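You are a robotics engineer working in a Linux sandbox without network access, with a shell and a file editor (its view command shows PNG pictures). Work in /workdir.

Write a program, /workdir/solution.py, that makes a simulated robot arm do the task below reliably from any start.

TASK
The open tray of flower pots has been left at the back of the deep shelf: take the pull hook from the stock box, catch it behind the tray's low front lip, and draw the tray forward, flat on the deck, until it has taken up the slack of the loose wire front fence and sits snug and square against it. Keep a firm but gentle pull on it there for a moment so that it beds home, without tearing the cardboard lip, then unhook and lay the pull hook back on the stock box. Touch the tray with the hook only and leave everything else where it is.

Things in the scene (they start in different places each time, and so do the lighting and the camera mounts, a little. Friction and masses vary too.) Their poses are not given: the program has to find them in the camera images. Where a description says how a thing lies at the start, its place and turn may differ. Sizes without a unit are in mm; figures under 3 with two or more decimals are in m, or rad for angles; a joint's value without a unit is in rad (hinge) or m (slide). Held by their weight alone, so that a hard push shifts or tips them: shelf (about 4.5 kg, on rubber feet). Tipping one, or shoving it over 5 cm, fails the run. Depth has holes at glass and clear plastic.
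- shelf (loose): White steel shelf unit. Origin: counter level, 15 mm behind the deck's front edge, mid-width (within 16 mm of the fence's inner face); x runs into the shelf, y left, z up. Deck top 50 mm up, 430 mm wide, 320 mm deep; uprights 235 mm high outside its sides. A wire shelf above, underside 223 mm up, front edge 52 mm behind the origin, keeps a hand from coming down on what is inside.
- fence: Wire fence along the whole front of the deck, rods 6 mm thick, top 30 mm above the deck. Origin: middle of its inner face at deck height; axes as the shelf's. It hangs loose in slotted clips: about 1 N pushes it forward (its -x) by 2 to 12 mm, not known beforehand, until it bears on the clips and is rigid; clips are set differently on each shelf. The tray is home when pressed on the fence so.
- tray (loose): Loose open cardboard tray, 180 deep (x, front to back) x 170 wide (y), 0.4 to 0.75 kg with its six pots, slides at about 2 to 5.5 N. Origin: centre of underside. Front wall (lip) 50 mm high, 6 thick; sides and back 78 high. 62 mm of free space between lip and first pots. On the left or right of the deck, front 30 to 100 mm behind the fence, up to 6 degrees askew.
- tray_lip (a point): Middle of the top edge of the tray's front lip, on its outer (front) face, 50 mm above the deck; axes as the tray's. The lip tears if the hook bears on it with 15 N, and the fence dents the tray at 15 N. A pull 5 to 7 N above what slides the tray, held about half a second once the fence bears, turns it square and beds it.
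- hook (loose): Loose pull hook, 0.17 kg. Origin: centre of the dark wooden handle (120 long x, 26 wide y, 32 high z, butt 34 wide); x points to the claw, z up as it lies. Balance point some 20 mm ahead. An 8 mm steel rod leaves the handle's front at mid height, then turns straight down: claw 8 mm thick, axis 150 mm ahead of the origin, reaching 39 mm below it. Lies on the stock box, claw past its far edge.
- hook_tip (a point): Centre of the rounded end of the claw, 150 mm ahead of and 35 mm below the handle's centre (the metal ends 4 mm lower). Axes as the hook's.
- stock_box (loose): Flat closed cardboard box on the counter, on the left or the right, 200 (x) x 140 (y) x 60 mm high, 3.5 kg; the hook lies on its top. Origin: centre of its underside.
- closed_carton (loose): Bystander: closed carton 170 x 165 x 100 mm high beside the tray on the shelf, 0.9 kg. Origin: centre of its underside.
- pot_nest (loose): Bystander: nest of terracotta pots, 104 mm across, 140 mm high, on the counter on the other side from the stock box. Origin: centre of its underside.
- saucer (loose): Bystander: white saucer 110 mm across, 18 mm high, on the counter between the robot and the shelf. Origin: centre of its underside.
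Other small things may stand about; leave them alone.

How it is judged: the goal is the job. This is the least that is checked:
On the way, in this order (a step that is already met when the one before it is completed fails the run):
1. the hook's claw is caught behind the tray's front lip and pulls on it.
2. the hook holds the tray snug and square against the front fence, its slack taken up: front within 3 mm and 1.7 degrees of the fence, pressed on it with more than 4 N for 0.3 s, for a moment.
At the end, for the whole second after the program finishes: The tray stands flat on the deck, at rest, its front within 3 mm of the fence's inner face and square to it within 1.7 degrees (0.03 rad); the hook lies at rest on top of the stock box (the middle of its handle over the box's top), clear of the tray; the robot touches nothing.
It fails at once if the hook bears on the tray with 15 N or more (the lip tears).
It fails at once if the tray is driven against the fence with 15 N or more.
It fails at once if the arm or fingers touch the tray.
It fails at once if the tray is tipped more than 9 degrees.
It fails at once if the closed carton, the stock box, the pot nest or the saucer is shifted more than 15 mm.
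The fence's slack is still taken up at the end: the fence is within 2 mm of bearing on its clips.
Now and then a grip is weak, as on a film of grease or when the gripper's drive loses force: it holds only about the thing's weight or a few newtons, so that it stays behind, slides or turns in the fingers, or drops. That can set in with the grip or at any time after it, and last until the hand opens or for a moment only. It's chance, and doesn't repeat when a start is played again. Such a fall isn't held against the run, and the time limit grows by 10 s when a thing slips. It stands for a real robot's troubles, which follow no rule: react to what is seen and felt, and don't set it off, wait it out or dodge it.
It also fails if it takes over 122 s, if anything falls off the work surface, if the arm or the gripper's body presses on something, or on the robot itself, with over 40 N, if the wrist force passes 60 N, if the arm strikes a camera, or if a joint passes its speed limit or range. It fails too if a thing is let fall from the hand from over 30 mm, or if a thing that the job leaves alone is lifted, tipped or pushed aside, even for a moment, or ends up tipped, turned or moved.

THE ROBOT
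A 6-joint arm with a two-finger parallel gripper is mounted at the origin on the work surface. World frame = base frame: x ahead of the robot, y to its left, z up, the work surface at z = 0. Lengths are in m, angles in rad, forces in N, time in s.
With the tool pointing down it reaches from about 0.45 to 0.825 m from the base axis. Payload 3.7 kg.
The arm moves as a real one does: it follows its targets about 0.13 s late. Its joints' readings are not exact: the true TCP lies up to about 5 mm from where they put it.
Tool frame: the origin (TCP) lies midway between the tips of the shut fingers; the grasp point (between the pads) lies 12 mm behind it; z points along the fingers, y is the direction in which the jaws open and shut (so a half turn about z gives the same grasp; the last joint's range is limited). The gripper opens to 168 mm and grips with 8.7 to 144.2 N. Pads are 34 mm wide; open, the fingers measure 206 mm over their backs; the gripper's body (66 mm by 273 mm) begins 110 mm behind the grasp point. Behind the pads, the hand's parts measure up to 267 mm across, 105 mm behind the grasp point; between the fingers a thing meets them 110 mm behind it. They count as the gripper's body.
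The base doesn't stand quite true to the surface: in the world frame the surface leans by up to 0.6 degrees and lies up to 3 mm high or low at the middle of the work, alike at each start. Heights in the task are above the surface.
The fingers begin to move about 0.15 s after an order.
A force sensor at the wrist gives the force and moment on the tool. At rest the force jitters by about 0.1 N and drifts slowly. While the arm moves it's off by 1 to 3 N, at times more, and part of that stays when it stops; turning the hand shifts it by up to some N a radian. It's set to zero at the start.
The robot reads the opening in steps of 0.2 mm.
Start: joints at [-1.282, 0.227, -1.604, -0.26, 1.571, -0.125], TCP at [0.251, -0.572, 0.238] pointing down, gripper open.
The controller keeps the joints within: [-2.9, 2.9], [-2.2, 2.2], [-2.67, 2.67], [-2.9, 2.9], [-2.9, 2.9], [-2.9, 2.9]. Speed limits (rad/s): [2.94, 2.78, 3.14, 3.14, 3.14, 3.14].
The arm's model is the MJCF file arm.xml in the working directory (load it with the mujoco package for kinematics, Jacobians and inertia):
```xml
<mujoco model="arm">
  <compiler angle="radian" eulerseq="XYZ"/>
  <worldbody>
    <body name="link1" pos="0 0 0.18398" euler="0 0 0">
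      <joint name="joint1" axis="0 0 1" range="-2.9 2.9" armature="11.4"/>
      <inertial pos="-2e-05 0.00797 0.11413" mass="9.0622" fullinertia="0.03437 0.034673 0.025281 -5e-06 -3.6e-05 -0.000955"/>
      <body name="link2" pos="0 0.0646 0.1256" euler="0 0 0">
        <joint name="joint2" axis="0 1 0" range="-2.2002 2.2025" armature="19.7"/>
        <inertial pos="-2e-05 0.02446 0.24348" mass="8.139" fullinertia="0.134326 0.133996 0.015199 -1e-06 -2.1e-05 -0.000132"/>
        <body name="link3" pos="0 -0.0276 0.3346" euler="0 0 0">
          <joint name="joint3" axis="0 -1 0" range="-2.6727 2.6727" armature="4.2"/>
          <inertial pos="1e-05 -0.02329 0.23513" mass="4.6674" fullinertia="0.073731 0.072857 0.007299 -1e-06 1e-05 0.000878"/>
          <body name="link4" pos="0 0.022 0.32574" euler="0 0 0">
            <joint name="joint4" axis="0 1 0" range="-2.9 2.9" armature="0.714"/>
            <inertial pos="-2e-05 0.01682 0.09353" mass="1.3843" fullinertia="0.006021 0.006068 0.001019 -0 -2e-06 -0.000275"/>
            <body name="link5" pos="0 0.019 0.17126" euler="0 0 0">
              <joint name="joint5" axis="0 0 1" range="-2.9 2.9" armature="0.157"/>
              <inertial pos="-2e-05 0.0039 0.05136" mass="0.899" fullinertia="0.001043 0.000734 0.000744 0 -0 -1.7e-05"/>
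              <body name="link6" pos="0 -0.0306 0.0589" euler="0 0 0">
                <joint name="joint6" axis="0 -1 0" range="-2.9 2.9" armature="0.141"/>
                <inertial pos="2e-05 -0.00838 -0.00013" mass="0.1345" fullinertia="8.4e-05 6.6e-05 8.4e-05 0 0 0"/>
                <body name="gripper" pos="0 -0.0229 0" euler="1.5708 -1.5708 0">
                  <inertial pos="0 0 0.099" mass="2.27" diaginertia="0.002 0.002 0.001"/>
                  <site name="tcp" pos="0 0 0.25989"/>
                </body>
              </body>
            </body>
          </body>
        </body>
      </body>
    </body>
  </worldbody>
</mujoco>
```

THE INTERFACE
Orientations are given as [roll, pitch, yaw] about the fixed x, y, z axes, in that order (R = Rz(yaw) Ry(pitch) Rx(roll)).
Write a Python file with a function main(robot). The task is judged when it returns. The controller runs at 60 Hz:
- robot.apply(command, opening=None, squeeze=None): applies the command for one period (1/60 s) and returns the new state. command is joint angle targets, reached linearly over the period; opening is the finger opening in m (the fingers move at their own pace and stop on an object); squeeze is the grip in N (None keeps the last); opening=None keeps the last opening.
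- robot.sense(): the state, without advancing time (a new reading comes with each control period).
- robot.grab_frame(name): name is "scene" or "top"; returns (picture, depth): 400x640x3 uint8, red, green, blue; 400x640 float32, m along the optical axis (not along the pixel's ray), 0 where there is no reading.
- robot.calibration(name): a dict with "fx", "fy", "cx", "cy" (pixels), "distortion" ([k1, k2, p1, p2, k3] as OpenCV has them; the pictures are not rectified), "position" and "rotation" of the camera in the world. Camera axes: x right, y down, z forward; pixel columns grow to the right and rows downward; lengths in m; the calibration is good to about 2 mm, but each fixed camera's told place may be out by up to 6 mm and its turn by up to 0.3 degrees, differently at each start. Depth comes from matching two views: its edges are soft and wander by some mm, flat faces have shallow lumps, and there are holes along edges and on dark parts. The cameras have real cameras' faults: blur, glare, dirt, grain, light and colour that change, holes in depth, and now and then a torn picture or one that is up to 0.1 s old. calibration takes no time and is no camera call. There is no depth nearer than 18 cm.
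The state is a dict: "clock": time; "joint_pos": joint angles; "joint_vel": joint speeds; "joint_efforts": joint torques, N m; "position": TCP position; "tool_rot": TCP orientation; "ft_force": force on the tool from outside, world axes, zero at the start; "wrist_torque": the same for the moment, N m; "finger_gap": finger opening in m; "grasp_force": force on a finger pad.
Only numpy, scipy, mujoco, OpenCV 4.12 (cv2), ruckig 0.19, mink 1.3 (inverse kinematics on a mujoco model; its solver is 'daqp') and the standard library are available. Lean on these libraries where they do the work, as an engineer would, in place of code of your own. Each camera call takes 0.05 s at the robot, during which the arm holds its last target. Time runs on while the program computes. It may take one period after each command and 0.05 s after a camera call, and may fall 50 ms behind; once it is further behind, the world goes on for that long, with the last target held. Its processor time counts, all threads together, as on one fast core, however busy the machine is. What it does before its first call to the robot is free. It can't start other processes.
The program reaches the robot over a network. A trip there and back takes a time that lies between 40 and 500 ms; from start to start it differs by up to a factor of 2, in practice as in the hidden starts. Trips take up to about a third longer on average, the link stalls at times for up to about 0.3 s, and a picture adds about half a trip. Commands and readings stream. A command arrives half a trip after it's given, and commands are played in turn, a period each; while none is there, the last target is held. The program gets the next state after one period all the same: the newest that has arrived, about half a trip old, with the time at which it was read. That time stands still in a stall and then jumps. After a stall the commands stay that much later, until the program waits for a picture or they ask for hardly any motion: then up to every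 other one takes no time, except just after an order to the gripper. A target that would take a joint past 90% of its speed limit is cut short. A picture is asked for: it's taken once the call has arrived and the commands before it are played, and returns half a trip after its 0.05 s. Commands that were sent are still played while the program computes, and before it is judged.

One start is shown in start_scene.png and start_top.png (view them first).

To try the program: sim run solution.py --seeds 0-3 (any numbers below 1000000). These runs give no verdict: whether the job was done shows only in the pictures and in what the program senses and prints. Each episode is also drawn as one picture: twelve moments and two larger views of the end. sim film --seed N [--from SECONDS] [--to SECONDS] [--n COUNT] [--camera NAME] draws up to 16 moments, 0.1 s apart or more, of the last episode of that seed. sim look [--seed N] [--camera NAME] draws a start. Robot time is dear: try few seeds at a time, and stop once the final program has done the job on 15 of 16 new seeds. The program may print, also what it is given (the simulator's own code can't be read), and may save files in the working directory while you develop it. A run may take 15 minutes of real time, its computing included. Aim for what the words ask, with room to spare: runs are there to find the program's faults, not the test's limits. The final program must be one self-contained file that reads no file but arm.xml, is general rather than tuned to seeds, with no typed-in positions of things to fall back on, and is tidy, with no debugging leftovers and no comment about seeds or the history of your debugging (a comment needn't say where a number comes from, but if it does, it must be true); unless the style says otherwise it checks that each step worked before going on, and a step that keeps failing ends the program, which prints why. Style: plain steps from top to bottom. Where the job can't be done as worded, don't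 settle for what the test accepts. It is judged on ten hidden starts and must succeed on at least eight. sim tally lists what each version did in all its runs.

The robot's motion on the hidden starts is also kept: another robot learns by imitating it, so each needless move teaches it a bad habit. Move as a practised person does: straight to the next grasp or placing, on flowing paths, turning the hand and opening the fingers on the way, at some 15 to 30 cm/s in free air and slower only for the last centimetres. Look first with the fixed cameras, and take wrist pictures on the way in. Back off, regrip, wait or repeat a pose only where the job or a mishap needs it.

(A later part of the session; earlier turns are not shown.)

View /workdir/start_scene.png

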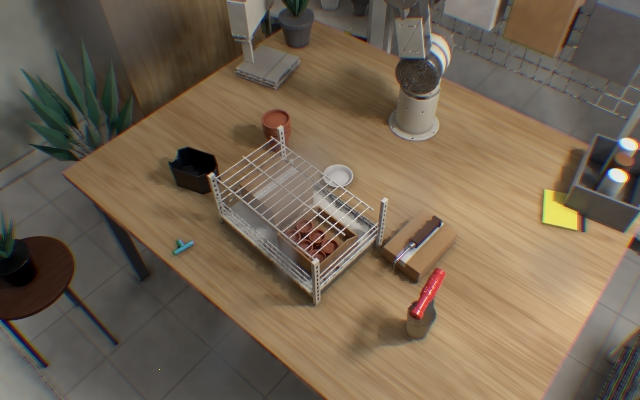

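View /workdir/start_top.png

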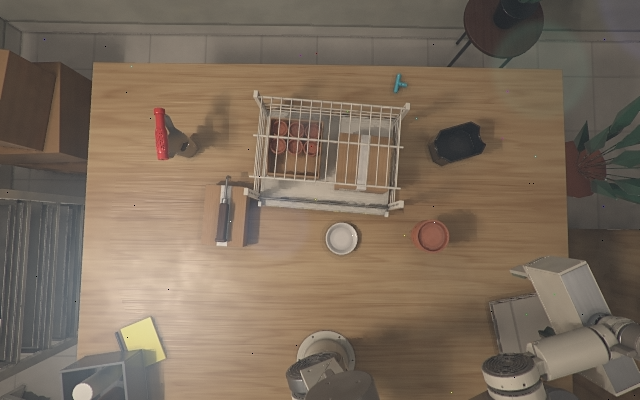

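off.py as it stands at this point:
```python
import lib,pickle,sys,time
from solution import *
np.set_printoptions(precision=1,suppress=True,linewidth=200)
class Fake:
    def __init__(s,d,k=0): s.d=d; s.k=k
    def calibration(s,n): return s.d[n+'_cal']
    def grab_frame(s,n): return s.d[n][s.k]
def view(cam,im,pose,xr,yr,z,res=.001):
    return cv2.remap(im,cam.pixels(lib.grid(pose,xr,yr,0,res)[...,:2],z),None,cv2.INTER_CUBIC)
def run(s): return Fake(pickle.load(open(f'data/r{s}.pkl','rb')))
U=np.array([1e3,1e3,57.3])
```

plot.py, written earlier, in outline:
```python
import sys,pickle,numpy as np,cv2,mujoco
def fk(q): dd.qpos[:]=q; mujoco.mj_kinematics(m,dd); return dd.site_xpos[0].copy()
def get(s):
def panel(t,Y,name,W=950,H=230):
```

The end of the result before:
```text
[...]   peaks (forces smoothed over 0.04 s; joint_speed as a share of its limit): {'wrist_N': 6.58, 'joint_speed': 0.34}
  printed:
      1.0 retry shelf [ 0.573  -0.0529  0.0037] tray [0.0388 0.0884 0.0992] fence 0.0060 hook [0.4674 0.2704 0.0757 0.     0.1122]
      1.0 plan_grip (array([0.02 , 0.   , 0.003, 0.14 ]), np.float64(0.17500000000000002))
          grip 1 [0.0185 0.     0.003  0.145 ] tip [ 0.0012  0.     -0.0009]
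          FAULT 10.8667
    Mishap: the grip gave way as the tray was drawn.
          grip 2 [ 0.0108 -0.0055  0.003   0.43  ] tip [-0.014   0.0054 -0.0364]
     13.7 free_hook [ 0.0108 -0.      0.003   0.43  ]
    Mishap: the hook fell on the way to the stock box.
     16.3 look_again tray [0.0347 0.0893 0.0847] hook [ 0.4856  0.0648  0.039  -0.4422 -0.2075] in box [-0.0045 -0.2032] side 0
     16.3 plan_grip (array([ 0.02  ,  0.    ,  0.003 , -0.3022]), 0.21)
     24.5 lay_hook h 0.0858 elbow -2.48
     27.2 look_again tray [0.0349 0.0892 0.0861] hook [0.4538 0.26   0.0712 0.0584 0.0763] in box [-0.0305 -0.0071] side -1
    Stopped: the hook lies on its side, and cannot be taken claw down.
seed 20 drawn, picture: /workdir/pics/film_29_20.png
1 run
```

```bash
cd /workdir; cat > t9.py <<'E'
from off import *
rows=[]
for s in sys.argv[1:]:
    d=run(s).d
    for n,(x0,y0) in (('top',(170,130)),('scene',(240,70))):
        ims=[cv2.resize(f[0][y0:y0+(180 if n=='top' else 200),x0:x0+(320 if n=='top' else 240),::-1],(640,360) if n=='top' else (432,360),interpolation=2) for f in d[n][1:5]]
        ims=[np.pad(i,((0,0),(0,640-i.shape[1]),(0,0))) for i in ims][:3]
        rows.append(np.hstack(ims+[ims[0]*0]*(3-len(ims))))
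cv2.imwrite('pics/o.png',np.vstack(rows))
E
python t9.py 20 18; sim film --seed 20 --from 10.5 --to 25.5 --n 16; python plot.py 20:10:17 20:17:26
```

View /workdir/pics/o.png

View /workdir/pics/p.png

```text
picture: /workdir/pics/part_0_20.png
```

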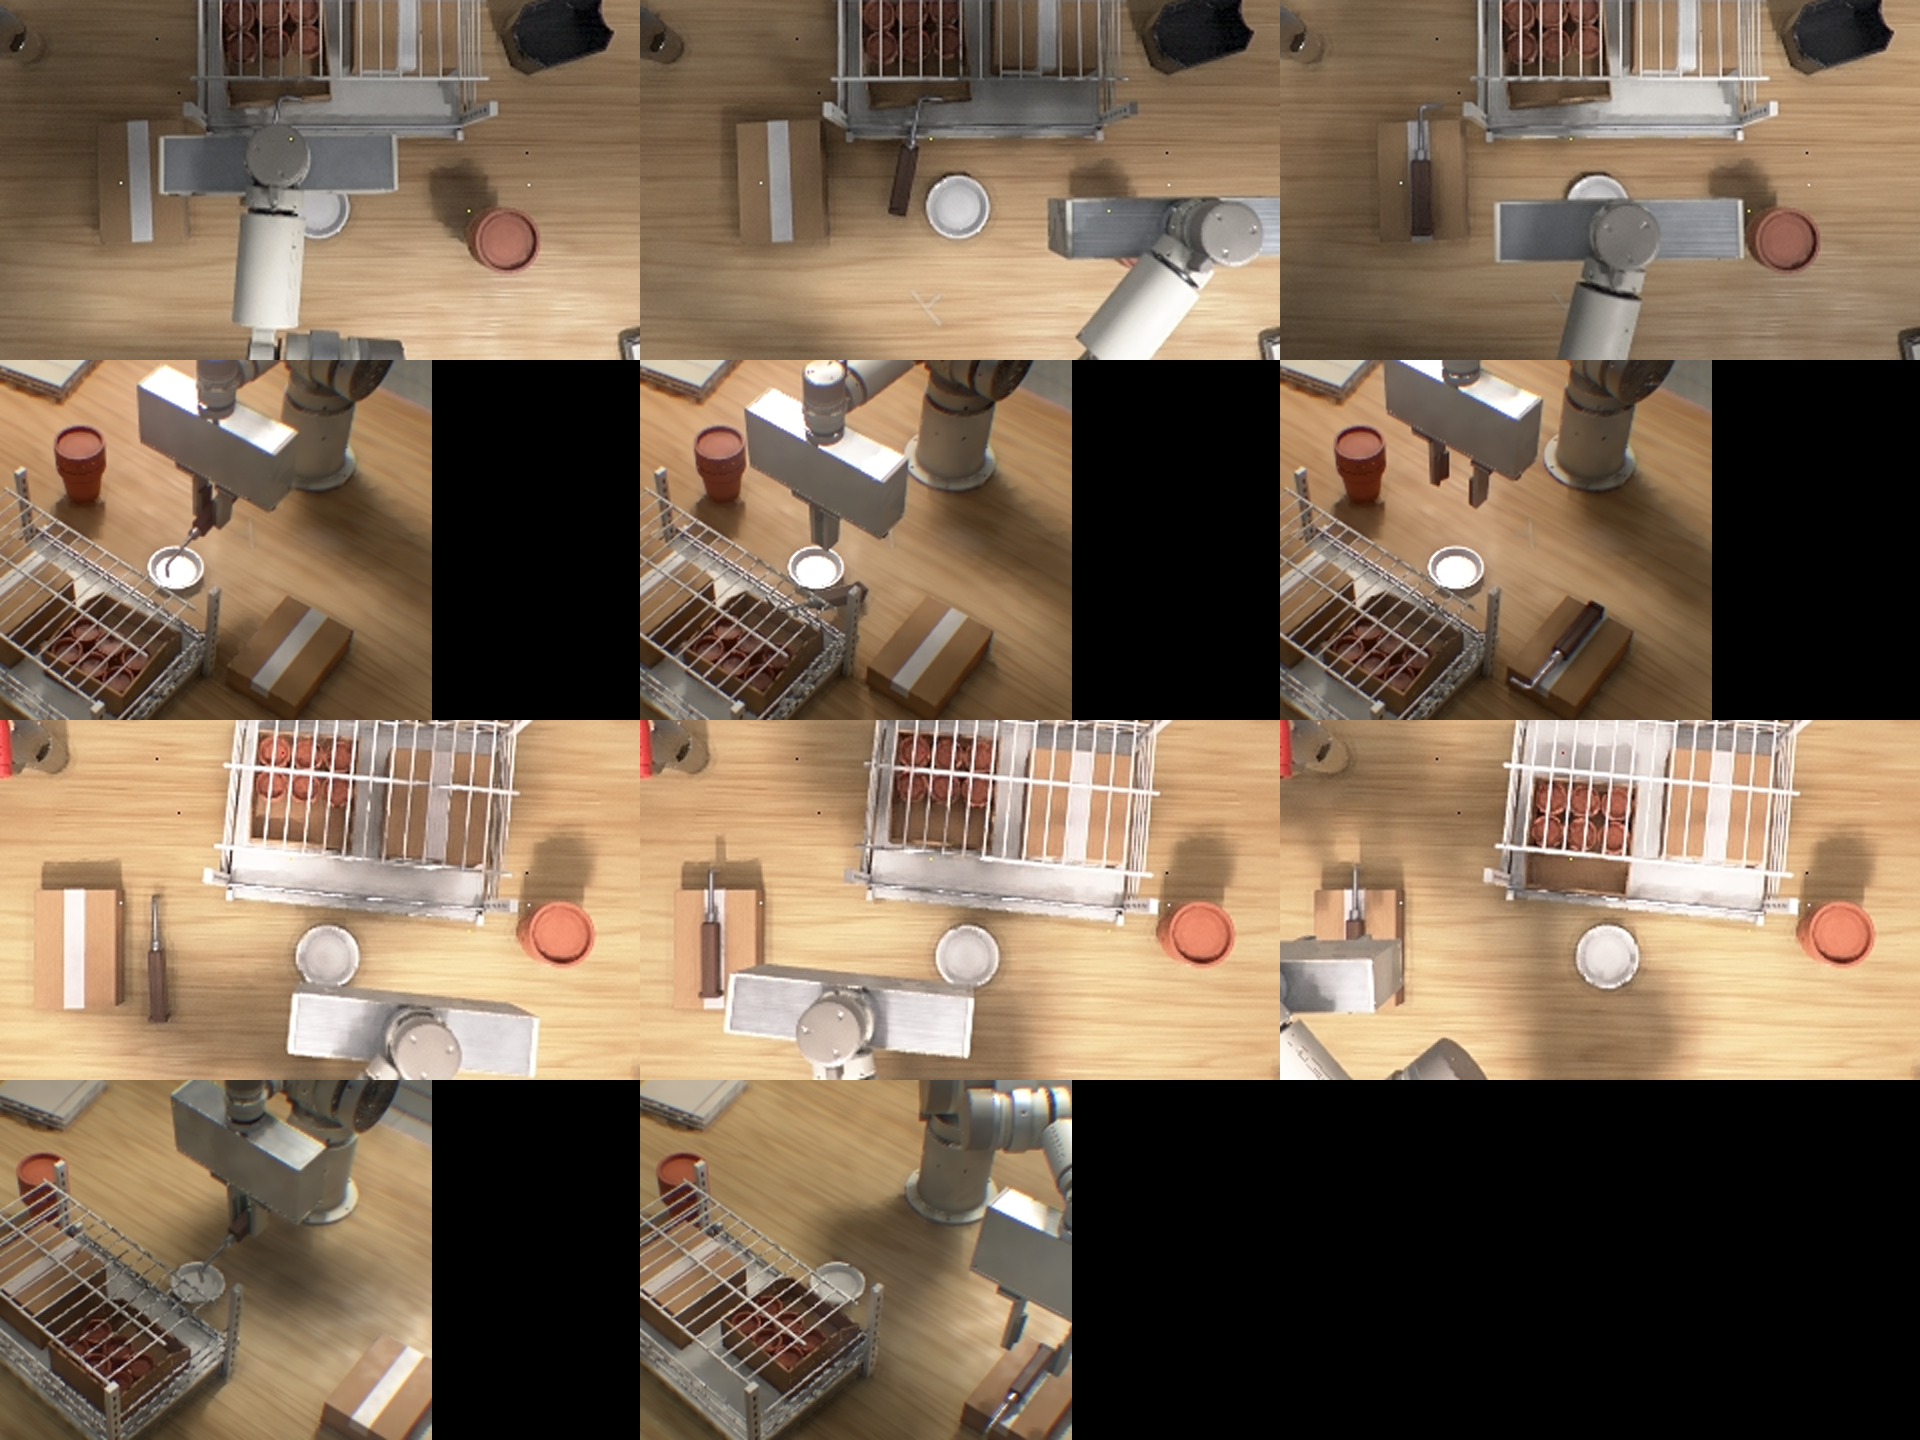

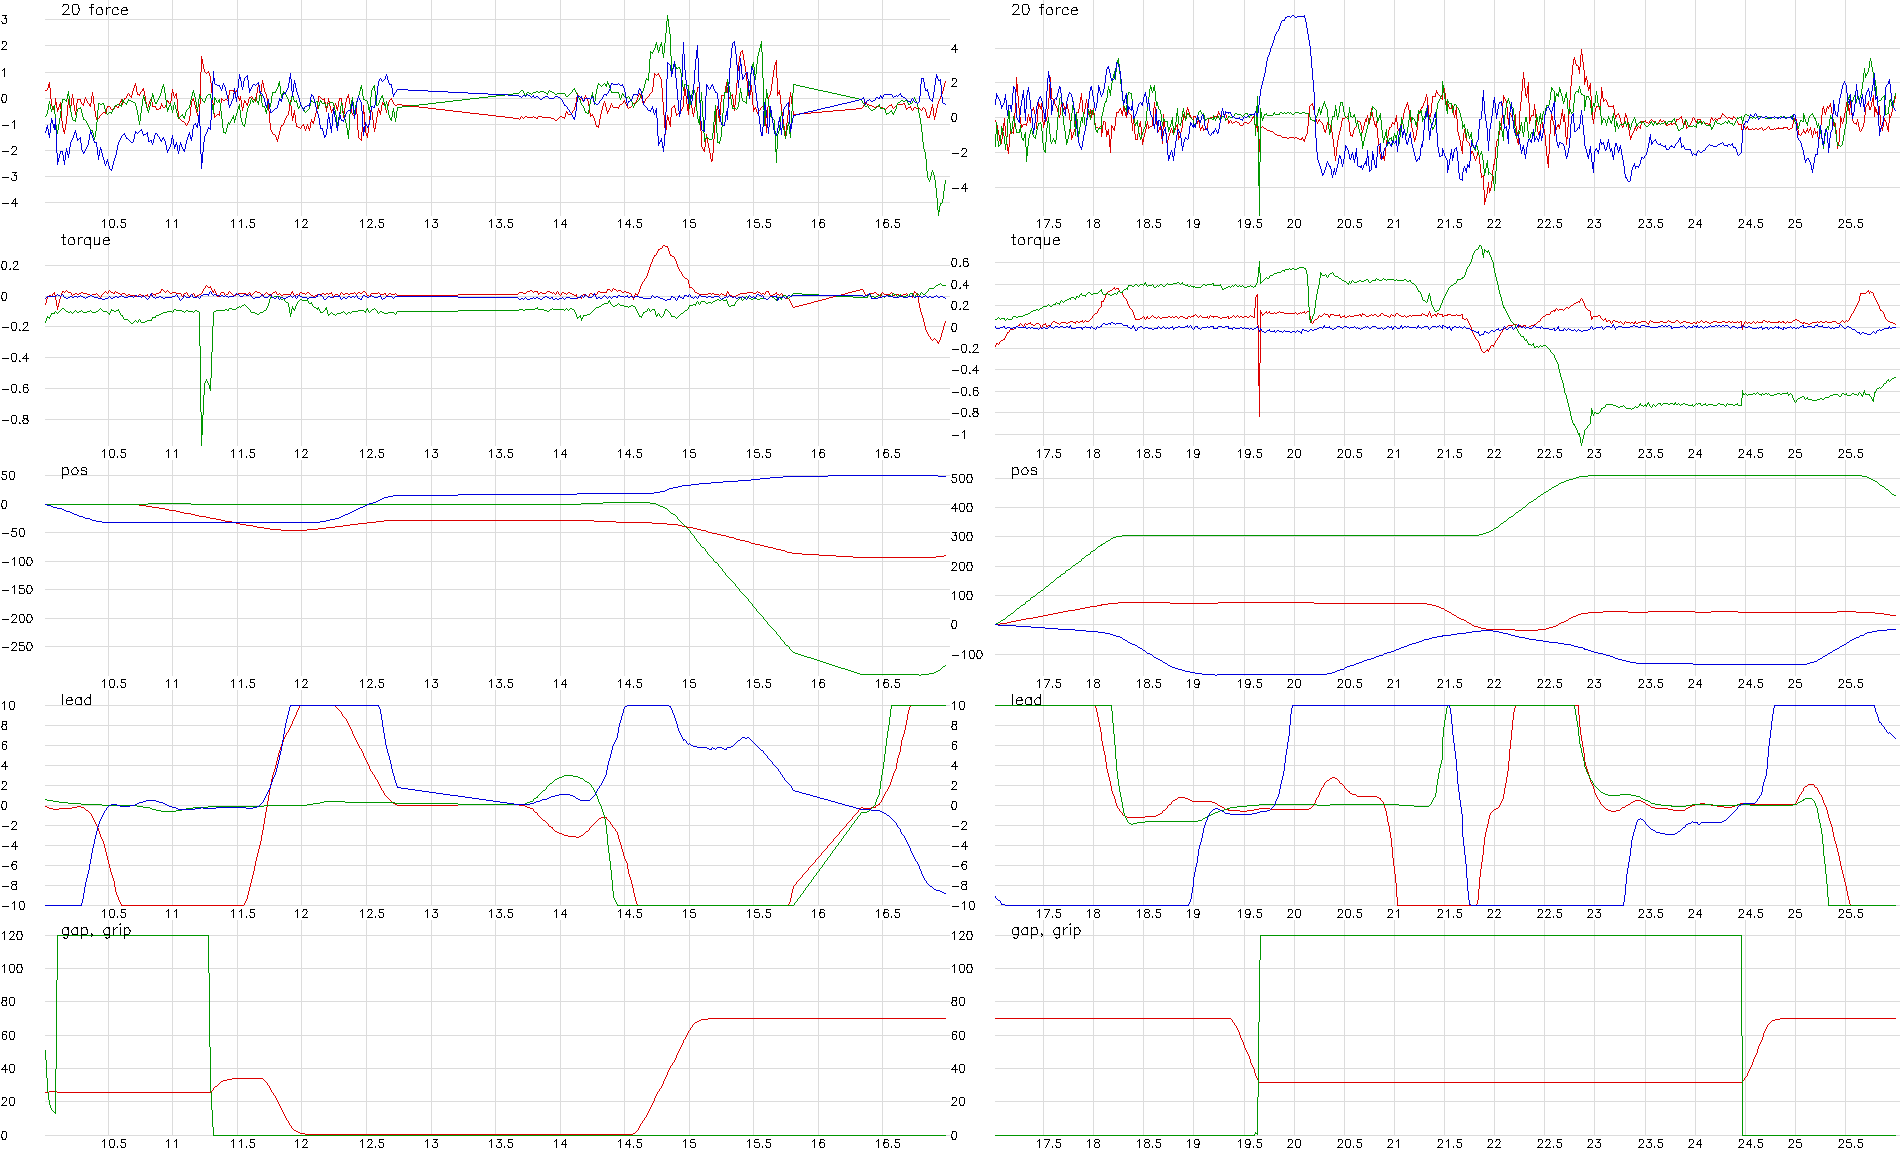

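```bash
cd /workdir; cat > dips.py <<'E'
from plot import *
np.set_printoptions(precision=1,suppress=True,linewidth=200)
for s in sys.argv[1:]:
    o=get(s); g=o['grasp_force']; w=o['finger_gap']; n=len(g)
    k=np.array([i for i in range(6,n-6) if g[i]<110 and abs(w[i-5:i+6]-.0258).max()<.0008],int)
    if len(k): print(s,o['clock'][k[[0,-1]]],g[k[0]-2:k[-1]+4][:120],np.unique(w[k])*1e3)
E
python dips.py $(seq 0 20)
```

```text
14 [4.2 4.6] [119.2 119.2  89.9  50.5  21.4  16.1   8.4   7.1   6.5   6.2   6.2   6.1   6.    6.    6.    6.    6.    6.    6.    6.    6.    6.    6.    6.  120.1 120.  120. ] [25.8 26. ]
19 [ 9.3 27.9] [119.9 119.9   8.3   8.7   8.7   8.7   8.7   8.7   8.7   8.7   8.7   8.7   8.7   8.7   8.7   8.7   8.7   8.7   8.7   8.7   8.7   8.7   8.7   8.7   8.7   8.7   8.7   8.7   8.7   8.7   8.7   8.7   8.7
   8.7   8.7   8.7   8.7   8.7   8.7   8.7   8.7   8.7   8.7   8.7   8.7   8.7   8.7   8.7   8.7   8.7   8.7   8.7   8.7   8.7   8.7   8.7   8.7   8.7   8.7   8.7   8.7   8.7   8.7   8.7   8.7   8.7
   8.7   8.7   8.7   8.7   8.7   8.7   8.7   8.7   8.7   8.7   8.7   8.7   8.7   8.7   8.7   8.7   8.7   8.7   8.7   8.7   8.7   8.7   8.7   8.7   8.7   8.7   8.7   8.7   8.7   8.7   8.7   8.7   8.7
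   8.7   8.7   8.7   8.7   8.7   8.7   8.7   8.7   8.7   8.7   8.7   8.7   8.7   8.7   8.7   8.7   8.7   8.7   8.7   8.7   8.7] [26.]
20 [10.  10.1] [120.  120.   89.9  50.5  28.5  18.7  15.2  13.4  13.1 120.1 120.  120. ] [25.8 26. ]
```

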